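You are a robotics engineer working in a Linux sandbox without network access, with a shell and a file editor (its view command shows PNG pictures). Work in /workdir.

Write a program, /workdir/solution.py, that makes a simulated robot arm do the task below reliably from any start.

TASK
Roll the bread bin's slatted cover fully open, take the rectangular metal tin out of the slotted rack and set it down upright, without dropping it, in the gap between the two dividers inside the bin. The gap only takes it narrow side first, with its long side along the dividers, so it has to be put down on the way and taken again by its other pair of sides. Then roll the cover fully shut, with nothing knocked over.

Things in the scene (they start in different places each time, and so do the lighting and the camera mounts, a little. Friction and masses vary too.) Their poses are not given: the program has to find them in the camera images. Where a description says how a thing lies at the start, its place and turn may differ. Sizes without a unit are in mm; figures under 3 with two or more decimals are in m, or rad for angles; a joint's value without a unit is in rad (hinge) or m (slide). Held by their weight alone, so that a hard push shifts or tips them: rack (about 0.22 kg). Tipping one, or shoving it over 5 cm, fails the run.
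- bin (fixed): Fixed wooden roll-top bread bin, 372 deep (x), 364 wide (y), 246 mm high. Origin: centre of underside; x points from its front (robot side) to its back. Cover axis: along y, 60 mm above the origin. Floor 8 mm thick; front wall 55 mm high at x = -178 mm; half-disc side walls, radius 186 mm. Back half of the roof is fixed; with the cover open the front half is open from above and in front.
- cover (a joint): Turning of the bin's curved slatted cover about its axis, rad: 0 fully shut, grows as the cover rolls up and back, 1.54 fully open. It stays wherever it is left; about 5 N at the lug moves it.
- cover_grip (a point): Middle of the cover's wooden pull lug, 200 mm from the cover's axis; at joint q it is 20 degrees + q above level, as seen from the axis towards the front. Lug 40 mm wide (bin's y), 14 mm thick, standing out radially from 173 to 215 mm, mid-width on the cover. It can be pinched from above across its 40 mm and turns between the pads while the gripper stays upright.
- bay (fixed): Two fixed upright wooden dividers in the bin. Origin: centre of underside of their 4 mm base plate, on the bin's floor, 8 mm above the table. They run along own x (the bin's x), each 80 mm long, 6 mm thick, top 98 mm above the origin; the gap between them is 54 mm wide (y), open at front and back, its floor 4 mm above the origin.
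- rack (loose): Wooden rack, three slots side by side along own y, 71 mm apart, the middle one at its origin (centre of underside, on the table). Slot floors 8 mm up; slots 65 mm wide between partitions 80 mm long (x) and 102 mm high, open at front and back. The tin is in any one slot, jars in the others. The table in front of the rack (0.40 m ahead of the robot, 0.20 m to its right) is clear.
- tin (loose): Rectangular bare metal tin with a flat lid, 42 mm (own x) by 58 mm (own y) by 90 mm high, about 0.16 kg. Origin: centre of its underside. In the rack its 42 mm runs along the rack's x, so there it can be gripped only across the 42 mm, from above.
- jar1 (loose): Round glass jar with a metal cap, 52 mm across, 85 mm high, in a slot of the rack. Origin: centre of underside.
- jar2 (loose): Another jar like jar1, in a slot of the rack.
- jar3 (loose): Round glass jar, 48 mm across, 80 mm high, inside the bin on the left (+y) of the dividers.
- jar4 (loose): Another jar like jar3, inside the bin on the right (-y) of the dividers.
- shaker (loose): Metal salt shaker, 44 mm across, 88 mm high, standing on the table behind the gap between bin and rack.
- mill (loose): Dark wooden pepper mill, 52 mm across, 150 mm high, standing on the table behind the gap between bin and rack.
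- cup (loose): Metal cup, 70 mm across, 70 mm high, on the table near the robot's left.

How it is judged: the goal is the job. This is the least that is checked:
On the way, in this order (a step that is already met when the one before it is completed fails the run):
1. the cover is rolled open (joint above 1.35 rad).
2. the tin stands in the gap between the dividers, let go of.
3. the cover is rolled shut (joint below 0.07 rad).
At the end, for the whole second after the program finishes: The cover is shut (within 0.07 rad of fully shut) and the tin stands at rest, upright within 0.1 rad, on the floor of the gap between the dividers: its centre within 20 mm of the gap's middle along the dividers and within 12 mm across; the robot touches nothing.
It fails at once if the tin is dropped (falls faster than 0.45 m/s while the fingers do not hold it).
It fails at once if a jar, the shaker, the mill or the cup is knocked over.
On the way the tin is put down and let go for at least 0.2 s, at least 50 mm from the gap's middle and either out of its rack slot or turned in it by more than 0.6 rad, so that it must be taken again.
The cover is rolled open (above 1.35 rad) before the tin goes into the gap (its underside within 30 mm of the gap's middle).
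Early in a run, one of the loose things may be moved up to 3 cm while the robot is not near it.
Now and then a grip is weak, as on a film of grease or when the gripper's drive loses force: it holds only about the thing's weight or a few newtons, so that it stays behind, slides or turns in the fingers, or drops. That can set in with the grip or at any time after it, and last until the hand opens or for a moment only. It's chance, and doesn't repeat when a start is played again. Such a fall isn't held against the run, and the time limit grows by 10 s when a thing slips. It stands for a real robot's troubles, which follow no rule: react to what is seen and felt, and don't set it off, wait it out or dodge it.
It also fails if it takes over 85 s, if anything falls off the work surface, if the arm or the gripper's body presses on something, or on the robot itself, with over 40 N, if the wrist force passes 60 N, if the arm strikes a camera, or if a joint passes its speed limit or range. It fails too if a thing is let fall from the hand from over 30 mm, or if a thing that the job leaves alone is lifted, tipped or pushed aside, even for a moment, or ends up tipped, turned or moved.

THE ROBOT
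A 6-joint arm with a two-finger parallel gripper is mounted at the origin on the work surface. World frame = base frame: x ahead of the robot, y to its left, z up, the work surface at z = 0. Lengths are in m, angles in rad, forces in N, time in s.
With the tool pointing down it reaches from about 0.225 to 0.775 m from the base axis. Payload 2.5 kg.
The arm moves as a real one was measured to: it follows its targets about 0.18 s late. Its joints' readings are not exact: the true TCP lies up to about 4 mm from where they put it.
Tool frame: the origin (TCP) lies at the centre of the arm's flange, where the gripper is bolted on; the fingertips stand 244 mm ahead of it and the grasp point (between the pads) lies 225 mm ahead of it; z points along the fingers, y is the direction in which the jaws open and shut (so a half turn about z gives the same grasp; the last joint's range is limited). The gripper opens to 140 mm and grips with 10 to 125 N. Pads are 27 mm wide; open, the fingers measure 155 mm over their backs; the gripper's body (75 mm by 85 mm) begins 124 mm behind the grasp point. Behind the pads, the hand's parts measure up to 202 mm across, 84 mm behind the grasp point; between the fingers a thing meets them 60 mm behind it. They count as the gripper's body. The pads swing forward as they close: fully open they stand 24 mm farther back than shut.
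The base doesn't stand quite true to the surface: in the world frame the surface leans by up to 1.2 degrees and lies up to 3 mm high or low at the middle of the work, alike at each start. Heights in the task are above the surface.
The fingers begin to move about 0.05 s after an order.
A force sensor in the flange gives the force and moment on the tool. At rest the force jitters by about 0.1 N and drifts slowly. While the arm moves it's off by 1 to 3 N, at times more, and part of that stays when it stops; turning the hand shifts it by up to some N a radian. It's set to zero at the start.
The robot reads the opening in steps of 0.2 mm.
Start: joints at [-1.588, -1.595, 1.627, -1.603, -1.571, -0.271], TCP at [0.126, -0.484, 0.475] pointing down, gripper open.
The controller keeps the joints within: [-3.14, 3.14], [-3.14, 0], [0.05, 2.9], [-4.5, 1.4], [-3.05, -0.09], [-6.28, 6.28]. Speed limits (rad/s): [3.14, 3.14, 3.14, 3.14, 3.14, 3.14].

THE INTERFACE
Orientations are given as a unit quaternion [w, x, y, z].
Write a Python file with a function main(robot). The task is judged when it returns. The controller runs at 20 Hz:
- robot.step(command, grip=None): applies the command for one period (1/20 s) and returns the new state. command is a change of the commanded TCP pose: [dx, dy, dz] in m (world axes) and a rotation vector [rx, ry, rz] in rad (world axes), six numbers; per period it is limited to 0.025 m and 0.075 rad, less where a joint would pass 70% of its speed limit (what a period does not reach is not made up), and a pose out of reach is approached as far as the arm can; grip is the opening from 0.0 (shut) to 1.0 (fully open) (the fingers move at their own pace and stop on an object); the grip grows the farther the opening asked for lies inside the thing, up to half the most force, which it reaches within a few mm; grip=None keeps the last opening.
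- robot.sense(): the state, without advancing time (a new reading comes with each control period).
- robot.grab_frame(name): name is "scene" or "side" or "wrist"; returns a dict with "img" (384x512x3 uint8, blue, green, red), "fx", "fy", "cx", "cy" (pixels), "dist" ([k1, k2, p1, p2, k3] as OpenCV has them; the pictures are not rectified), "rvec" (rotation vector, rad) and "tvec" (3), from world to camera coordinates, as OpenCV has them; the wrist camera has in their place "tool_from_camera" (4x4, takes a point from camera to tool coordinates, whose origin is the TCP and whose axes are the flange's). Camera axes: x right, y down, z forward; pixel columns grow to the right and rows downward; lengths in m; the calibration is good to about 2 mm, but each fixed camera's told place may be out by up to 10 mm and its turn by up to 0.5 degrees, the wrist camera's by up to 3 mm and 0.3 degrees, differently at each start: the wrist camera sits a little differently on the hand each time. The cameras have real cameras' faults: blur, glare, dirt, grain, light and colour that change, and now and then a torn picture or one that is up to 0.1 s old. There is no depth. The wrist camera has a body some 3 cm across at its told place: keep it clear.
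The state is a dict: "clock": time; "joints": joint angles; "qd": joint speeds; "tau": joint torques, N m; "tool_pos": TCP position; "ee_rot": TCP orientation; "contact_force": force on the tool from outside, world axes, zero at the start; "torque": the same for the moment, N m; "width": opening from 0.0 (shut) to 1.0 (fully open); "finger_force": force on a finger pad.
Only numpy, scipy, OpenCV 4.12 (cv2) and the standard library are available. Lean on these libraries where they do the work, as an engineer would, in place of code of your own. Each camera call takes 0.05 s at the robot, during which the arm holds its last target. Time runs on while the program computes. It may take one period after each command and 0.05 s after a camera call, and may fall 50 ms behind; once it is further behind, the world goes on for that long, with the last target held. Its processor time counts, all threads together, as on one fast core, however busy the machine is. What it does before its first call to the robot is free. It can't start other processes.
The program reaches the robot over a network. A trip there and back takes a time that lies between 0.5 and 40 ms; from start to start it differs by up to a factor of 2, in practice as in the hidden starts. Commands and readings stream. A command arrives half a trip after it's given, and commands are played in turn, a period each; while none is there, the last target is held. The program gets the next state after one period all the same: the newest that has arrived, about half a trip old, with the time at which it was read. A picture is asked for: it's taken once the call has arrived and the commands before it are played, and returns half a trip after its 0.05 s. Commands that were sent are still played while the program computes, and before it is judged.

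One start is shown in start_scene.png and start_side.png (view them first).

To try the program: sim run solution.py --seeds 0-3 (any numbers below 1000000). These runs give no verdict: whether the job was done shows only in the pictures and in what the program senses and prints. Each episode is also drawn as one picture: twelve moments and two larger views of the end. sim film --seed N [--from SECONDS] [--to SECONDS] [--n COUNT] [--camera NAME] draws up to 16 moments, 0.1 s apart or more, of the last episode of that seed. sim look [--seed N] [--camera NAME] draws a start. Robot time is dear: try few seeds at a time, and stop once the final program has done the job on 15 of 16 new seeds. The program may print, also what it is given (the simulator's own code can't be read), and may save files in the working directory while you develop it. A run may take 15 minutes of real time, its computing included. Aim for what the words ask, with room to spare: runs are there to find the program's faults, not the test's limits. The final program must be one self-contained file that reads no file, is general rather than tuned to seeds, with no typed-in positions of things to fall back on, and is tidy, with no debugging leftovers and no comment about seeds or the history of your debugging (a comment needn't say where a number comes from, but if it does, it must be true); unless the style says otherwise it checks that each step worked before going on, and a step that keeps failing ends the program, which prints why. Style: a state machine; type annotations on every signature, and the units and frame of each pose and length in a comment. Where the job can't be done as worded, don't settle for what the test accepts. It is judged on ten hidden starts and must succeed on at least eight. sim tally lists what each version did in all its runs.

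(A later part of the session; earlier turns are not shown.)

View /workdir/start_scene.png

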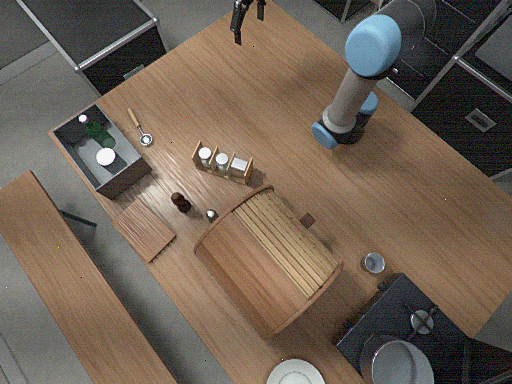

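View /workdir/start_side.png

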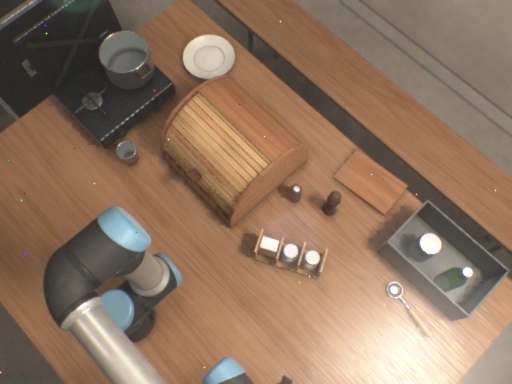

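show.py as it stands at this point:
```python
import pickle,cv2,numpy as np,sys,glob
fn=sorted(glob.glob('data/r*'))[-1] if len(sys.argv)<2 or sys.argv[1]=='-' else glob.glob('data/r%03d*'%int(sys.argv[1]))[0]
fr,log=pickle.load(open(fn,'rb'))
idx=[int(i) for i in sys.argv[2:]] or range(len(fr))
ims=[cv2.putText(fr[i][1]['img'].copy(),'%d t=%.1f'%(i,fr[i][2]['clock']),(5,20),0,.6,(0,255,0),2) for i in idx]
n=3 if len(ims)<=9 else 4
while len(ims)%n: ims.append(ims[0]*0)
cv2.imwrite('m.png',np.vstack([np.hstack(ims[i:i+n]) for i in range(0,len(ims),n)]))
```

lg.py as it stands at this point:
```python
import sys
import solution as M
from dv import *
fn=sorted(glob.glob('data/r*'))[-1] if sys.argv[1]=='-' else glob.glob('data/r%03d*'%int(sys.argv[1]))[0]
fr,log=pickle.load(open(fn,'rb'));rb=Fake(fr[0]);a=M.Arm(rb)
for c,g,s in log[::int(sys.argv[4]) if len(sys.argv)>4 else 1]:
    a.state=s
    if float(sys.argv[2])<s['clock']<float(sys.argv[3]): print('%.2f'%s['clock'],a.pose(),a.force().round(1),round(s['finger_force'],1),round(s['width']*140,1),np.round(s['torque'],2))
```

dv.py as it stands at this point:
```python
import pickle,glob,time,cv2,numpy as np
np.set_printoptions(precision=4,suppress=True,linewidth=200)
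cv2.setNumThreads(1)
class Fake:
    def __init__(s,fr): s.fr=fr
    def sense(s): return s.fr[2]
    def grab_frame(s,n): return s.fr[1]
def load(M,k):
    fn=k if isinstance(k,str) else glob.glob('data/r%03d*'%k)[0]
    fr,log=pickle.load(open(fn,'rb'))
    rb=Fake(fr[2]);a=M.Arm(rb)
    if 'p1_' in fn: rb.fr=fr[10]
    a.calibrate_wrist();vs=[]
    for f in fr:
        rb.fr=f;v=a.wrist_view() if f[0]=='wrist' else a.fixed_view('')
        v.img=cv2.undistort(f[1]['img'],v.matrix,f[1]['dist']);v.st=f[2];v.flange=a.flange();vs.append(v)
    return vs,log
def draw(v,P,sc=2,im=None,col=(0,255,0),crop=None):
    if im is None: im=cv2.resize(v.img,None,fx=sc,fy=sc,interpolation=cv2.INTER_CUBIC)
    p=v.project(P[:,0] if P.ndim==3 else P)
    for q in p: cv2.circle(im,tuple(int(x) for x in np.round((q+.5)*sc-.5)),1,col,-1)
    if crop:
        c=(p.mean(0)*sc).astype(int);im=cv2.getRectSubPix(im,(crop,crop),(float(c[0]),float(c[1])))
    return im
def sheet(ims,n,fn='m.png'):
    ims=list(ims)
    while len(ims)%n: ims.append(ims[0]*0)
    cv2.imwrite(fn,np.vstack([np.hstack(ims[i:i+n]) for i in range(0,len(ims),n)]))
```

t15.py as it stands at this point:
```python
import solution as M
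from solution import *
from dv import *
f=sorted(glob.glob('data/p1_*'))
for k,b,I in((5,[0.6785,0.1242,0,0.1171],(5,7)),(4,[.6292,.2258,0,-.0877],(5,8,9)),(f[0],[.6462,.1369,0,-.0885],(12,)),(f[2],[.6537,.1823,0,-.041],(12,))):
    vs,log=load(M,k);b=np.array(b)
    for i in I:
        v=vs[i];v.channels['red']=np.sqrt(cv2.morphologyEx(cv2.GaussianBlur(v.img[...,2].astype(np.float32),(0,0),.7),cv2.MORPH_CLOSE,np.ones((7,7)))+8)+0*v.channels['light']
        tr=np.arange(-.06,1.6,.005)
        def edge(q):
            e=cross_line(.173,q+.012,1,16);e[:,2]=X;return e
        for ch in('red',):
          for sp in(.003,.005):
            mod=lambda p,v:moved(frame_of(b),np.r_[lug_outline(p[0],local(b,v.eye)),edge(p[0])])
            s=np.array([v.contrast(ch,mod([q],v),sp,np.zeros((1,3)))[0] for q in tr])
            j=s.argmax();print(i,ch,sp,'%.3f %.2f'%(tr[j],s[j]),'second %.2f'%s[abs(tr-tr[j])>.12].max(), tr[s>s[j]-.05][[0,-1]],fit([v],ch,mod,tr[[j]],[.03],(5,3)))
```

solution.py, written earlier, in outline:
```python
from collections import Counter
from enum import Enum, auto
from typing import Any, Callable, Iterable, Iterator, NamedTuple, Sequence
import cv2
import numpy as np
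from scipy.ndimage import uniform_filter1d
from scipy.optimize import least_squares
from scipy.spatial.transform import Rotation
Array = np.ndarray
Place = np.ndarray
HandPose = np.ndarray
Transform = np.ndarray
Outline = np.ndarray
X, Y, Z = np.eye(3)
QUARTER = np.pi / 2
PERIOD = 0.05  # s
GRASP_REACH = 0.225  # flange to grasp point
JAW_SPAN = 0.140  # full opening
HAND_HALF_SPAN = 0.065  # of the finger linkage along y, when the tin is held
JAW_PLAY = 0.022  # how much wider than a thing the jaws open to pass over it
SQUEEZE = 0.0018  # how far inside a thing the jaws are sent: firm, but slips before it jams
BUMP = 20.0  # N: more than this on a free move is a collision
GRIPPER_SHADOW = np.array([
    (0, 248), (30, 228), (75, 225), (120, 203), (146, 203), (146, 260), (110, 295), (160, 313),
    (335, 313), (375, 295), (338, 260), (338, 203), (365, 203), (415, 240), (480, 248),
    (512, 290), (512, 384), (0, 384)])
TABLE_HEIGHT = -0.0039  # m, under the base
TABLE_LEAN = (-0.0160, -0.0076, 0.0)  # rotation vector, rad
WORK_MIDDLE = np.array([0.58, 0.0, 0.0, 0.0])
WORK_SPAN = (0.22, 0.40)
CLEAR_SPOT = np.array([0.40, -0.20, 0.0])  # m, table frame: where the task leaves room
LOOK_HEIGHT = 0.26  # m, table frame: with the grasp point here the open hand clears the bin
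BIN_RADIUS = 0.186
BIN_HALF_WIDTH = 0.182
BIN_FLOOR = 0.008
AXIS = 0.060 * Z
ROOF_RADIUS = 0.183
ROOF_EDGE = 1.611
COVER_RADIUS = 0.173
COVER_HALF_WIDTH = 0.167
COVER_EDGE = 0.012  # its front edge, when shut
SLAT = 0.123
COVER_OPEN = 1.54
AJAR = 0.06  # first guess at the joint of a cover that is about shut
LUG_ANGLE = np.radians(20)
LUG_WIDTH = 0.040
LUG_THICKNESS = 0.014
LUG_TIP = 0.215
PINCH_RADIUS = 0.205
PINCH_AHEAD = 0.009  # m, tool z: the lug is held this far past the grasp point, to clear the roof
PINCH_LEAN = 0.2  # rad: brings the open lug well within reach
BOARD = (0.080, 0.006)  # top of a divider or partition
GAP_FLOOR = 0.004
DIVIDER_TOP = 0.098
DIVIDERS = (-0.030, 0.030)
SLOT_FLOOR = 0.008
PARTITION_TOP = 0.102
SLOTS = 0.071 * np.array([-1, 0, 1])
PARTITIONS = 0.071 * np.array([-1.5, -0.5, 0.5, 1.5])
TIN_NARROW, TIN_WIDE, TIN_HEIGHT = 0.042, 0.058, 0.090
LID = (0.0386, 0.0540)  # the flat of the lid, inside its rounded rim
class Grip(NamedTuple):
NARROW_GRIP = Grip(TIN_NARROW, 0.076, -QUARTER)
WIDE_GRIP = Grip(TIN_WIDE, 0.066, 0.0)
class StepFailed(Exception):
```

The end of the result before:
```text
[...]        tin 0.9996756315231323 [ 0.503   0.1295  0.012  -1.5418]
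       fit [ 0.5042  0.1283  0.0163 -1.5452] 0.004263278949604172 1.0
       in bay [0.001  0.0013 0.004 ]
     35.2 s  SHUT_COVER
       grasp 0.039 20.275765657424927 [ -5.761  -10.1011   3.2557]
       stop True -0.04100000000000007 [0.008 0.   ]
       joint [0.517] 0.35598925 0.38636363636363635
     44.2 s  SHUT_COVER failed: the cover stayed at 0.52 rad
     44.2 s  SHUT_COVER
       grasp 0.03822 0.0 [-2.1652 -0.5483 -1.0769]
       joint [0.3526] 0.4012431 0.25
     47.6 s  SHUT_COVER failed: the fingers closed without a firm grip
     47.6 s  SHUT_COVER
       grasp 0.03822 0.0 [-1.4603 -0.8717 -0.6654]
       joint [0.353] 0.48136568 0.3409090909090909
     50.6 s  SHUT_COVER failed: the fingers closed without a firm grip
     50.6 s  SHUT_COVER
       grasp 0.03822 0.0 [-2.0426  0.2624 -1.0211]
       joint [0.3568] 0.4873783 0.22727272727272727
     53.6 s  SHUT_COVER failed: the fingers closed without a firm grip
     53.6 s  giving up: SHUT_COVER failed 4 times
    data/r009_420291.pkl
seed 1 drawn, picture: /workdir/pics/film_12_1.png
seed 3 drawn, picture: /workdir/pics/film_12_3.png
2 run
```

```bash
cd /workdir; python3 show.py 9 0 4 5 7 9 11 13 20 25 29 31 33 ; python3 lg.py 9 37.5 43.5 3
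```

View /workdir/m.png

View /workdir/pics/film_12_1.png

```text
37.57 [0.6538 0.1355 0.278  0.029  0.1997] [-2.4 -0.1 -0.9] 0.0 62.0 [ 0.02  0.42 -0.  ]
37.72 [0.6537 0.1355 0.2688 0.029  0.1994] [-2.5 -1.2 -0.9] 0.0 62.0 [ 0.01  0.42 -0.02]
37.87 [0.6537 0.1355 0.2662 0.029  0.1998] [-2.2  0.  -0.9] 0.0 62.0 [ 0.03  0.41 -0.01]
38.02 [0.6537 0.1355 0.2657 0.029  0.1999] [-2.6 -0.1 -0.6] 0.0 62.0 [ 0.02  0.41 -0.01]
38.17 [0.6538 0.1341 0.266  0.0277 0.2002] [ -5.8 -10.3   3.9] 20.2 39.0 [-2.9   1.39 -0.7 ]
38.32 [0.6538 0.1341 0.266  0.0276 0.2003] [-5.7 -9.8  3.7] 20.3 39.0 [-2.81  1.35 -0.68]
38.47 [0.6534 0.134  0.2661 0.0276 0.201 ] [ 3.7 -8.  -1.4] 20.1 39.0 [-2.17 -1.29 -0.5 ]
38.62 [0.6472 0.1338 0.2678 0.0279 0.2017] [ 5.7 -4.7 -0.1] 20.1 39.0 [-1.41 -2.07 -0.28]
38.77 [0.6332 0.1334 0.2711 0.0282 0.2025] [ 3.9 -2.8  1.4] 20.3 39.0 [-0.85 -2.22 -0.15]
38.92 [0.6162 0.133  0.2738 0.0285 0.2035] [ 3.7 -1.8  2.8] 20.6 39.0 [-0.44 -2.33 -0.05]
39.07 [0.5985 0.1326 0.2751 0.0287 0.2045] [ 4.8 -0.5  7.9] 20.9 39.0 [-0.15 -2.43  0.01]
39.22 [0.5806 0.1322 0.275  0.0288 0.2053] [4.  0.6 9.5] 21.3 39.0 [ 0.1  -2.32  0.05]
39.37 [0.5626 0.1318 0.2732 0.0289 0.2058] [ 2.1  1.5 12.4] 21.6 39.0 [ 0.33 -2.07  0.11]
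39.52 [0.5448 0.1313 0.2699 0.0291 0.2061] [-0.1  0.7 15.9] 22.0 39.0 [ 0.53 -1.64  0.14]
39.67 [0.5272 0.131  0.2651 0.0292 0.2061] [-1.4  1.8 15.6] 22.4 39.0 [ 0.75 -1.11  0.17]
39.82 [0.51   0.1306 0.2587 0.0294 0.2058] [-4.1  3.4 17.6] 22.8 39.0 [ 0.97 -0.5   0.22]
39.97 [0.4933 0.1302 0.2507 0.0295 0.2052] [-5.5  2.8 17. ] 23.0 39.0 [1.15 0.11 0.25]
40.12 [0.4772 0.1298 0.2412 0.0296 0.2043] [-7.4  3.2 16.4] 23.2 39.0 [1.26 0.65 0.27]
40.27 [0.4619 0.1295 0.2304 0.0297 0.2036] [-8.5  4.2 14.9] 23.3 39.0 [1.35 1.12 0.29]
40.42 [0.4476 0.1292 0.2181 0.0297 0.2027] [-9.8  3.3 13.1] 23.4 39.0 [1.37 1.5  0.29]
40.57 [0.4344 0.129  0.2046 0.0297 0.202 ] [-10.7   3.9  11.3] 23.5 39.0 [1.34 1.79 0.29]
40.72 [0.4225 0.1287 0.1899 0.0297 0.2014] [-9.9  3.3 10.3] 23.6 39.0 [1.29 1.95 0.27]
40.87 [0.4119 0.1285 0.1741 0.0297 0.2008] [-10.9   4.2   9.5] 23.6 39.0 [1.24 2.27 0.26]
41.02 [0.4037 0.1283 0.1593 0.0297 0.1998] [-10.    3.7   7.5] 23.6 39.0 [1.12 2.33 0.22]
41.17 [0.3999 0.1283 0.1514 0.0296 0.1997] [-8.4  2.5  4.8] 23.5 39.0 [0.97 1.89 0.19]
41.32 [0.399  0.1283 0.1493 0.0295 0.1999] [-7.9  3.1  4.8] 23.5 39.0 [0.88 1.8  0.17]
41.47 [0.3985 0.1283 0.1483 0.0295 0.1999] [-8.7  2.3  5.7] 23.5 39.0 [0.82 2.01 0.17]
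41.62 [0.3979 0.1283 0.147  0.0294 0.1998] [-9.3  3.1  6.2] 23.5 39.0 [0.75 2.15 0.14]
41.77 [0.3973 0.1283 0.1455 0.0294 0.1996] [-10.2   1.7   6.1] 23.6 39.0 [0.66 2.32 0.13]
41.92 [0.3967 0.1283 0.144  0.0294 0.1995] [-10.8   1.4   7. ] 23.6 39.0 [0.56 2.48 0.09]
42.07 [0.3961 0.1283 0.1424 0.0294 0.1994] [-11.    0.3   5.8] 23.6 39.0 [0.5  2.6  0.09]
42.22 [0.3955 0.1283 0.1409 0.0294 0.1993] [-11.9   1.    5.7] 23.6 39.0 [0.5  2.74 0.07]
42.37 [0.395  0.1283 0.1394 0.0294 0.1991] [-11.5   2.    6. ] 23.7 39.0 [0.51 2.79 0.08]
42.52 [0.3944 0.1282 0.1378 0.0294 0.199 ] [-11.9   1.4   6. ] 23.7 39.0 [0.53 2.94 0.09]
42.67 [0.3938 0.1282 0.1363 0.0294 0.1989] [-12.7   1.9   6.8] 23.7 39.0 [0.49 3.07 0.07]
42.82 [0.3933 0.1282 0.1347 0.0294 0.1988] [-12.3   1.5   6.2] 23.7 39.0 [0.49 3.15 0.07]
42.97 [0.393  0.1282 0.1336 0.0295 0.1997] [-23.3   0.5  24. ] 25.4 39.0 [ 0.35  5.19 -0.01]
43.12 [0.393  0.1282 0.1334 0.0295 0.2005] [-1.7 -0.6 -1. ] 0.0 48.9 [ 0.    0.39 -0.02]
43.27 [0.3931 0.1282 0.1336 0.0294 0.1998] [-1.9 -0.3 -0.2] 0.0 62.0 [ 0.02  0.4  -0.02]
43.42 [0.3929 0.1282 0.1371 0.0294 0.199 ] [-2.3 -0.6 -2.5] 0.0 96.9 [0.02 0.43 0.01]
```

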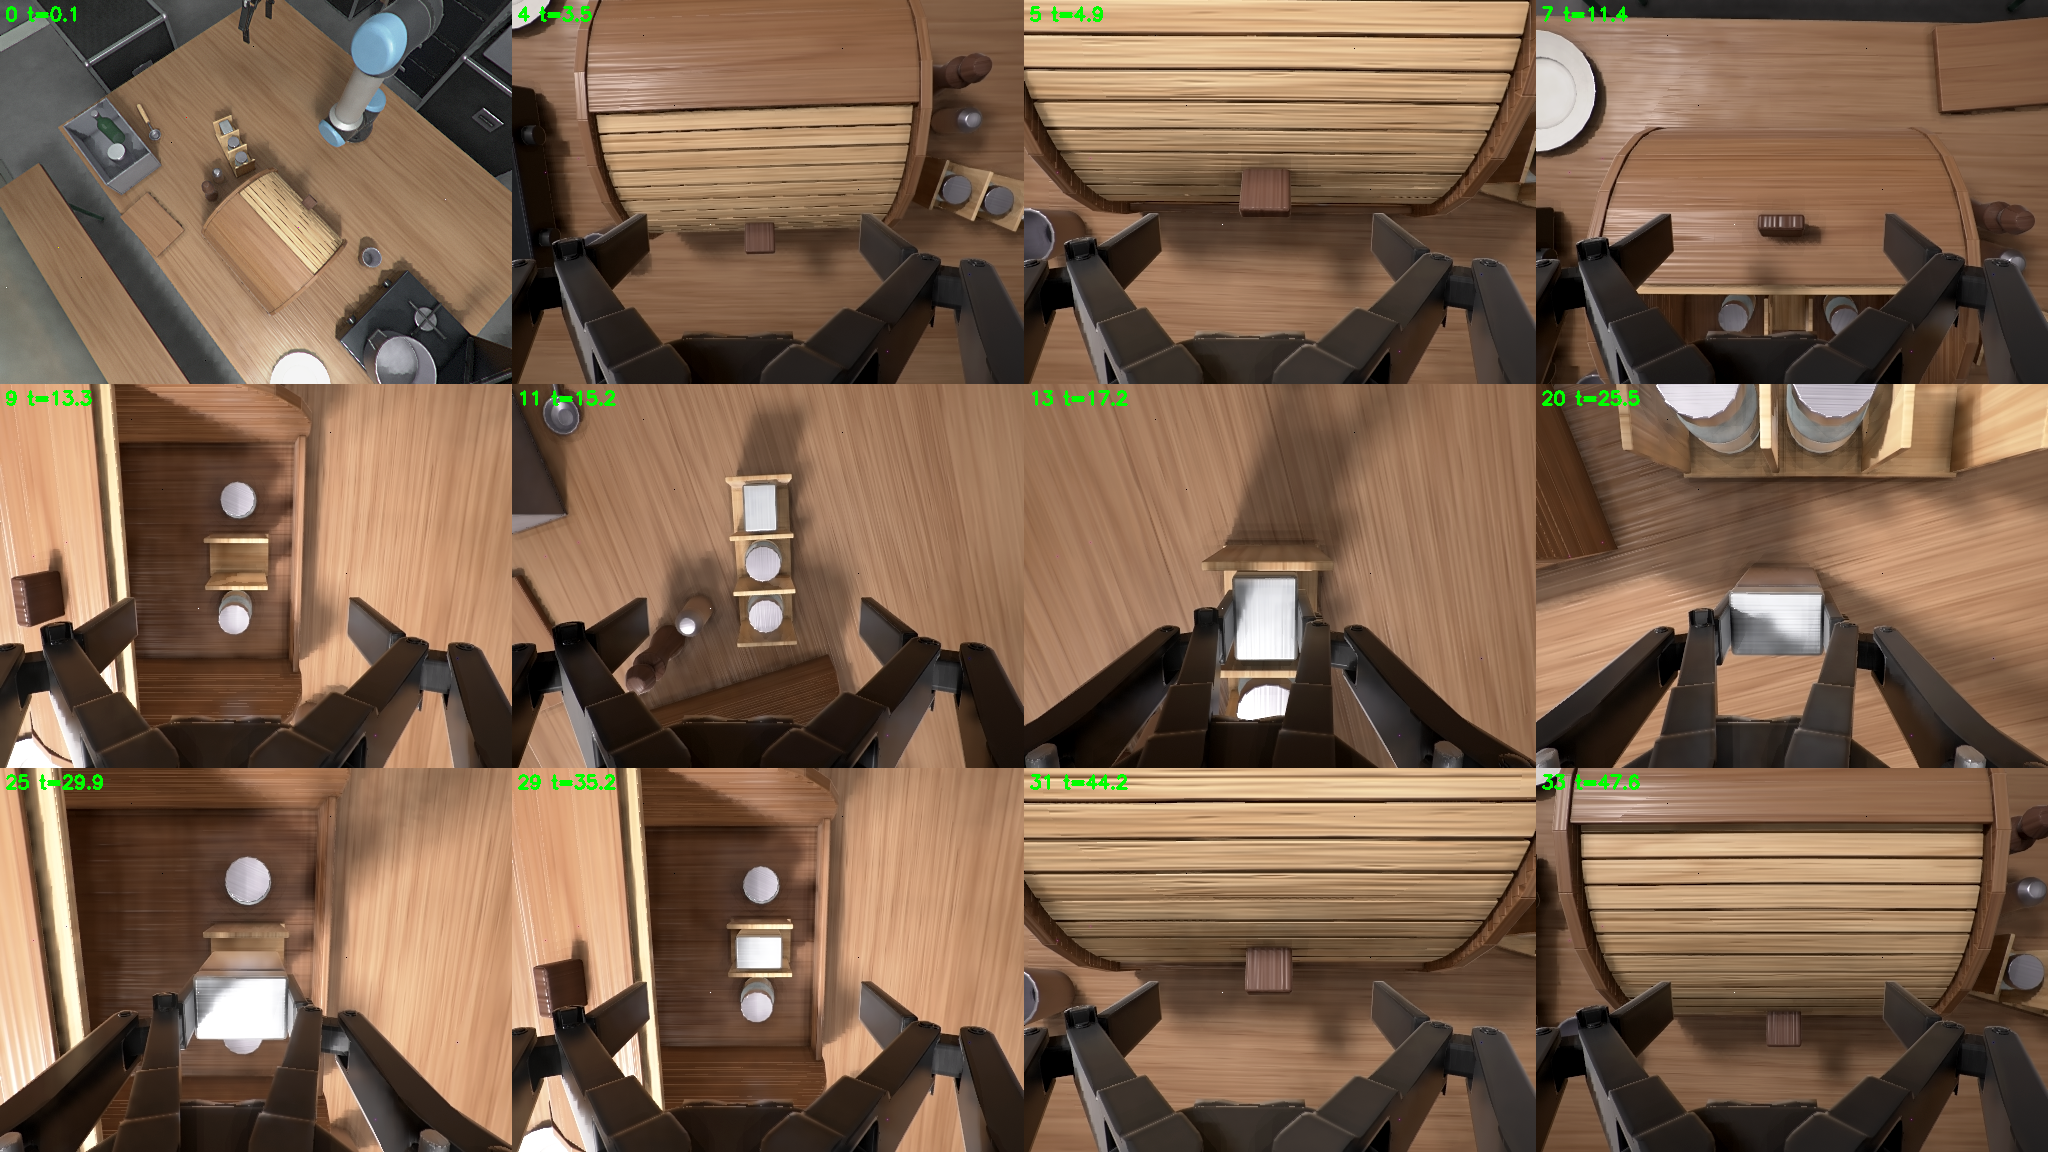

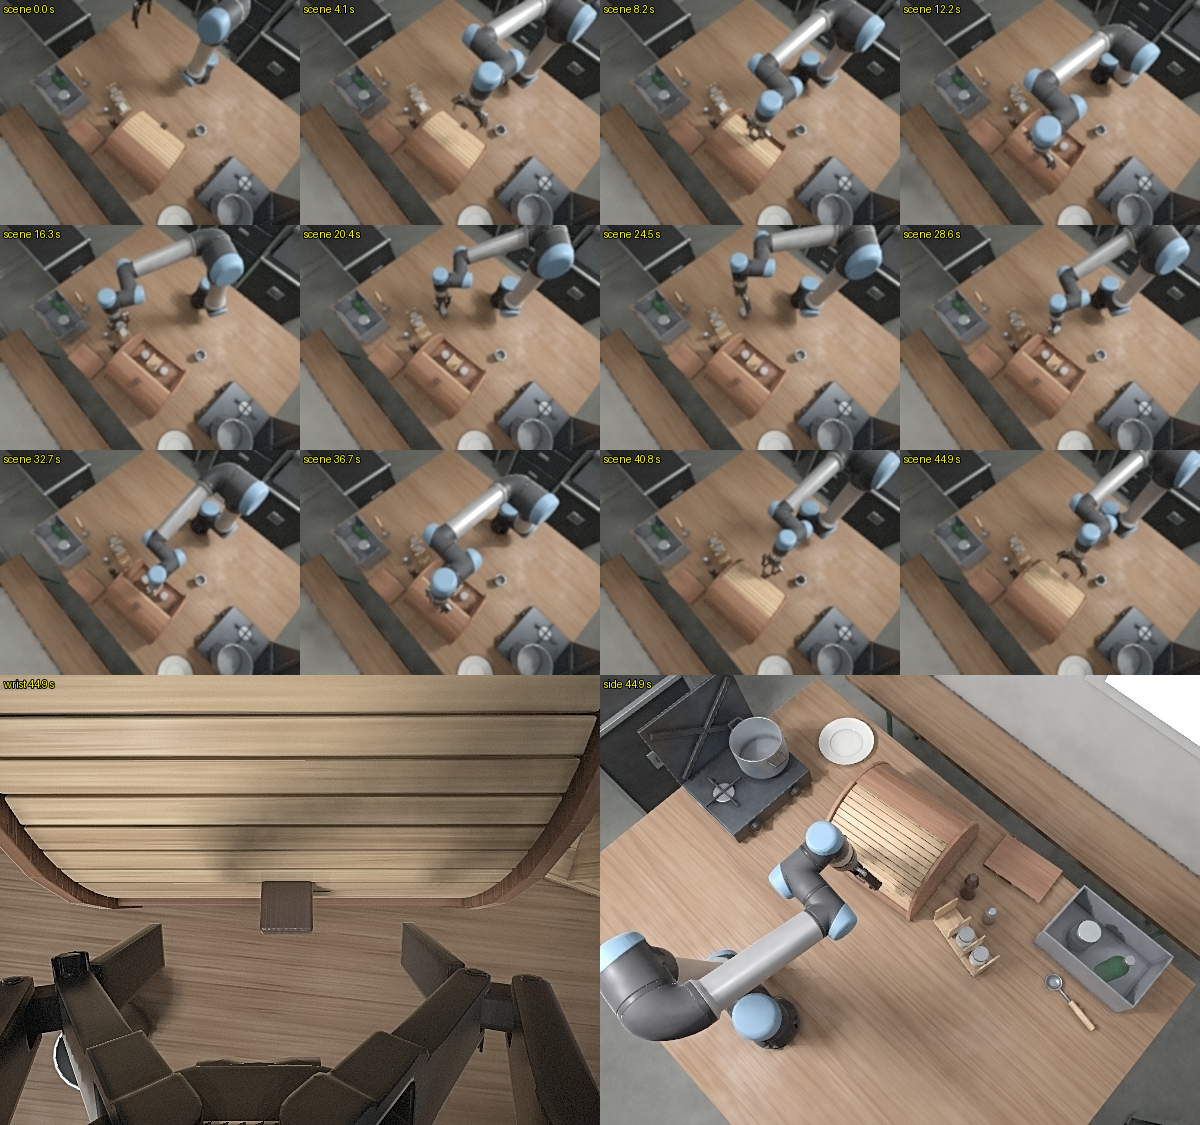

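```bash
cd /workdir; cat > t15.py <<'E'
import solution as M
from solution import *
from dv import *
f=sorted(glob.glob('data/p1_*'));ims=[]
for k,b,I in((8,[0.6785,0.1242,0,0.1171],(5,7,-1)),(9,[.5981,.1339,0,.029],(5,7,31,33)),(4,[.6292,.2258,0,-.0877],(5,8,9)),(f[0],[.6462,.1369,0,-.0885],(12,)),(f[2],[.6537,.1823,0,-.041],(12,))):
    vs,log=load(M,k);b=np.array(b)
    for i in I:
        v=vs[i];B,G,R=cv2.split(cv2.GaussianBlur(v.img.astype(np.float32),(0,0),.7)+8);n=0*v.channels['light']
        cl=lambda x:cv2.morphologyEx(x,cv2.MORPH_CLOSE,np.ones((7,7)))
        v.channels['y']=np.sqrt(cl(np.maximum(R+G-2*B,0)+8))+n
        v.channels['y2']=np.sqrt(cl(np.maximum(R+G-1.6*B,0)+8))+n
        v.channels['y3']=np.sqrt(cl(np.sqrt(np.maximum(R*R+G*G-2*B*B,0))+8))+n
        tr=np.arange(-.1,1.6,.005);o=''
        for ch in('solid','y','y2','y3'):
            mod=lambda p,v:moved(frame_of(b),np.r_[lug_outline(p[0],local(b,v.eye)),cross_line(.173,p[0]+.012,X,16)])
            s=np.array([v.contrast(ch,mod([q],v),.0035,np.zeros((1,3)))[0] for q in tr])
            j=s.argmax();q,sh=fit([v],ch,mod,tr[[j]],[.03],(5,3))
            o+=' | %s %.3f %.3f %.2f/%.2f'%(ch,tr[j],q[0],s[j],s[abs(tr-tr[j])>.12].max())
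        print(i,o)
        if k in(8,9): ims.append(cv2.resize(np.nan_to_num(v.channels['y']*16).clip(0,255).astype(np.uint8),None,fx=1,fy=1))
sheet(ims,4)
E
python3 t15.py
```

View /workdir/m.png

```text
   mount [-2.8837  1.8138 -1.1327 -0.1724 -1.4094 -3.7088] 1.0
5  | solid 0.095 0.118 0.86/0.44 | y 0.105 0.118 0.86/0.43 | y2 0.105 0.119 0.89/0.45 | y3 0.100 0.118 0.90/0.44
7  | solid 1.520 1.517 0.51/0.20 | y 1.535 1.528 0.86/0.08 | y2 1.525 1.525 0.80/0.13 | y3 1.525 1.526 0.80/0.14
-1  | solid -0.010 -0.052 0.72/0.40 | y -0.025 -0.058 0.80/0.40 | y2 -0.010 -0.059 0.79/0.38 | y3 -0.010 -0.059 0.79/0.39
   mount [-0.7651  0.7172 -2.7726 -0.0094 -1.0817 -2.7578] 1.0
5  | solid 0.980 0.972 0.36/0.33 | y 0.605 0.593 0.34/0.28 | y2 0.605 0.593 0.35/0.32 | y3 0.605 0.594 0.35/0.34
7  | solid 1.510 1.506 0.72/0.34 | y 1.505 1.508 0.76/0.22 | y2 1.510 1.508 0.80/0.28 | y3 1.510 1.508 0.82/0.31
31  | solid 0.530 0.516 0.35/0.29 | y 0.585 0.584 0.38/0.26 | y2 0.585 0.586 0.37/0.30 | y3 0.585 0.586 0.36/0.32
33  | solid 0.370 0.352 0.40/0.36 | y 1.595 1.596 0.32/0.32 | y2 1.595 1.597 0.35/0.33 | y3 0.370 0.352 0.36/0.36
   mount [ 0.0495  2.5165 -0.5639  0.413  -0.6526  2.3672] 1.0
5  | solid 0.125 0.068 0.67/0.52 | y 0.095 0.066 0.67/0.39 | y2 0.100 0.067 0.68/0.44 | y3 0.100 0.067 0.69/0.46
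8  | solid 1.475 1.462 0.82/0.17 | y 1.475 1.461 0.89/0.17 | y2 1.475 1.462 0.88/0.17 | y3 1.475 1.462 0.87/0.17
9  | solid 1.455 1.454 0.96/0.39 | y 1.455 1.454 0.98/0.33 | y2 1.455 1.454 0.98/0.34 | y3 1.455 1.454 0.98/0.35
   mount [-1.1036 -0.132   0.7682 -0.6995  0.1635 -0.2786] 0.9393939393939394
12  | solid 0.045 0.027 0.84/0.54 | y 0.035 0.027 0.82/0.56 | y2 0.040 0.026 0.85/0.57 | y3 0.045 0.027 0.85/0.58
   mount [-0.3627 -1.6452 -1.0209  0.1331 -0.1225  3.2643] 0.8484848484848485
12  | solid 0.120 0.122 0.77/0.33 | y 0.135 0.123 0.73/0.24 | y2 0.125 0.121 0.79/0.28 | y3 0.125 0.121 0.80/0.30
```

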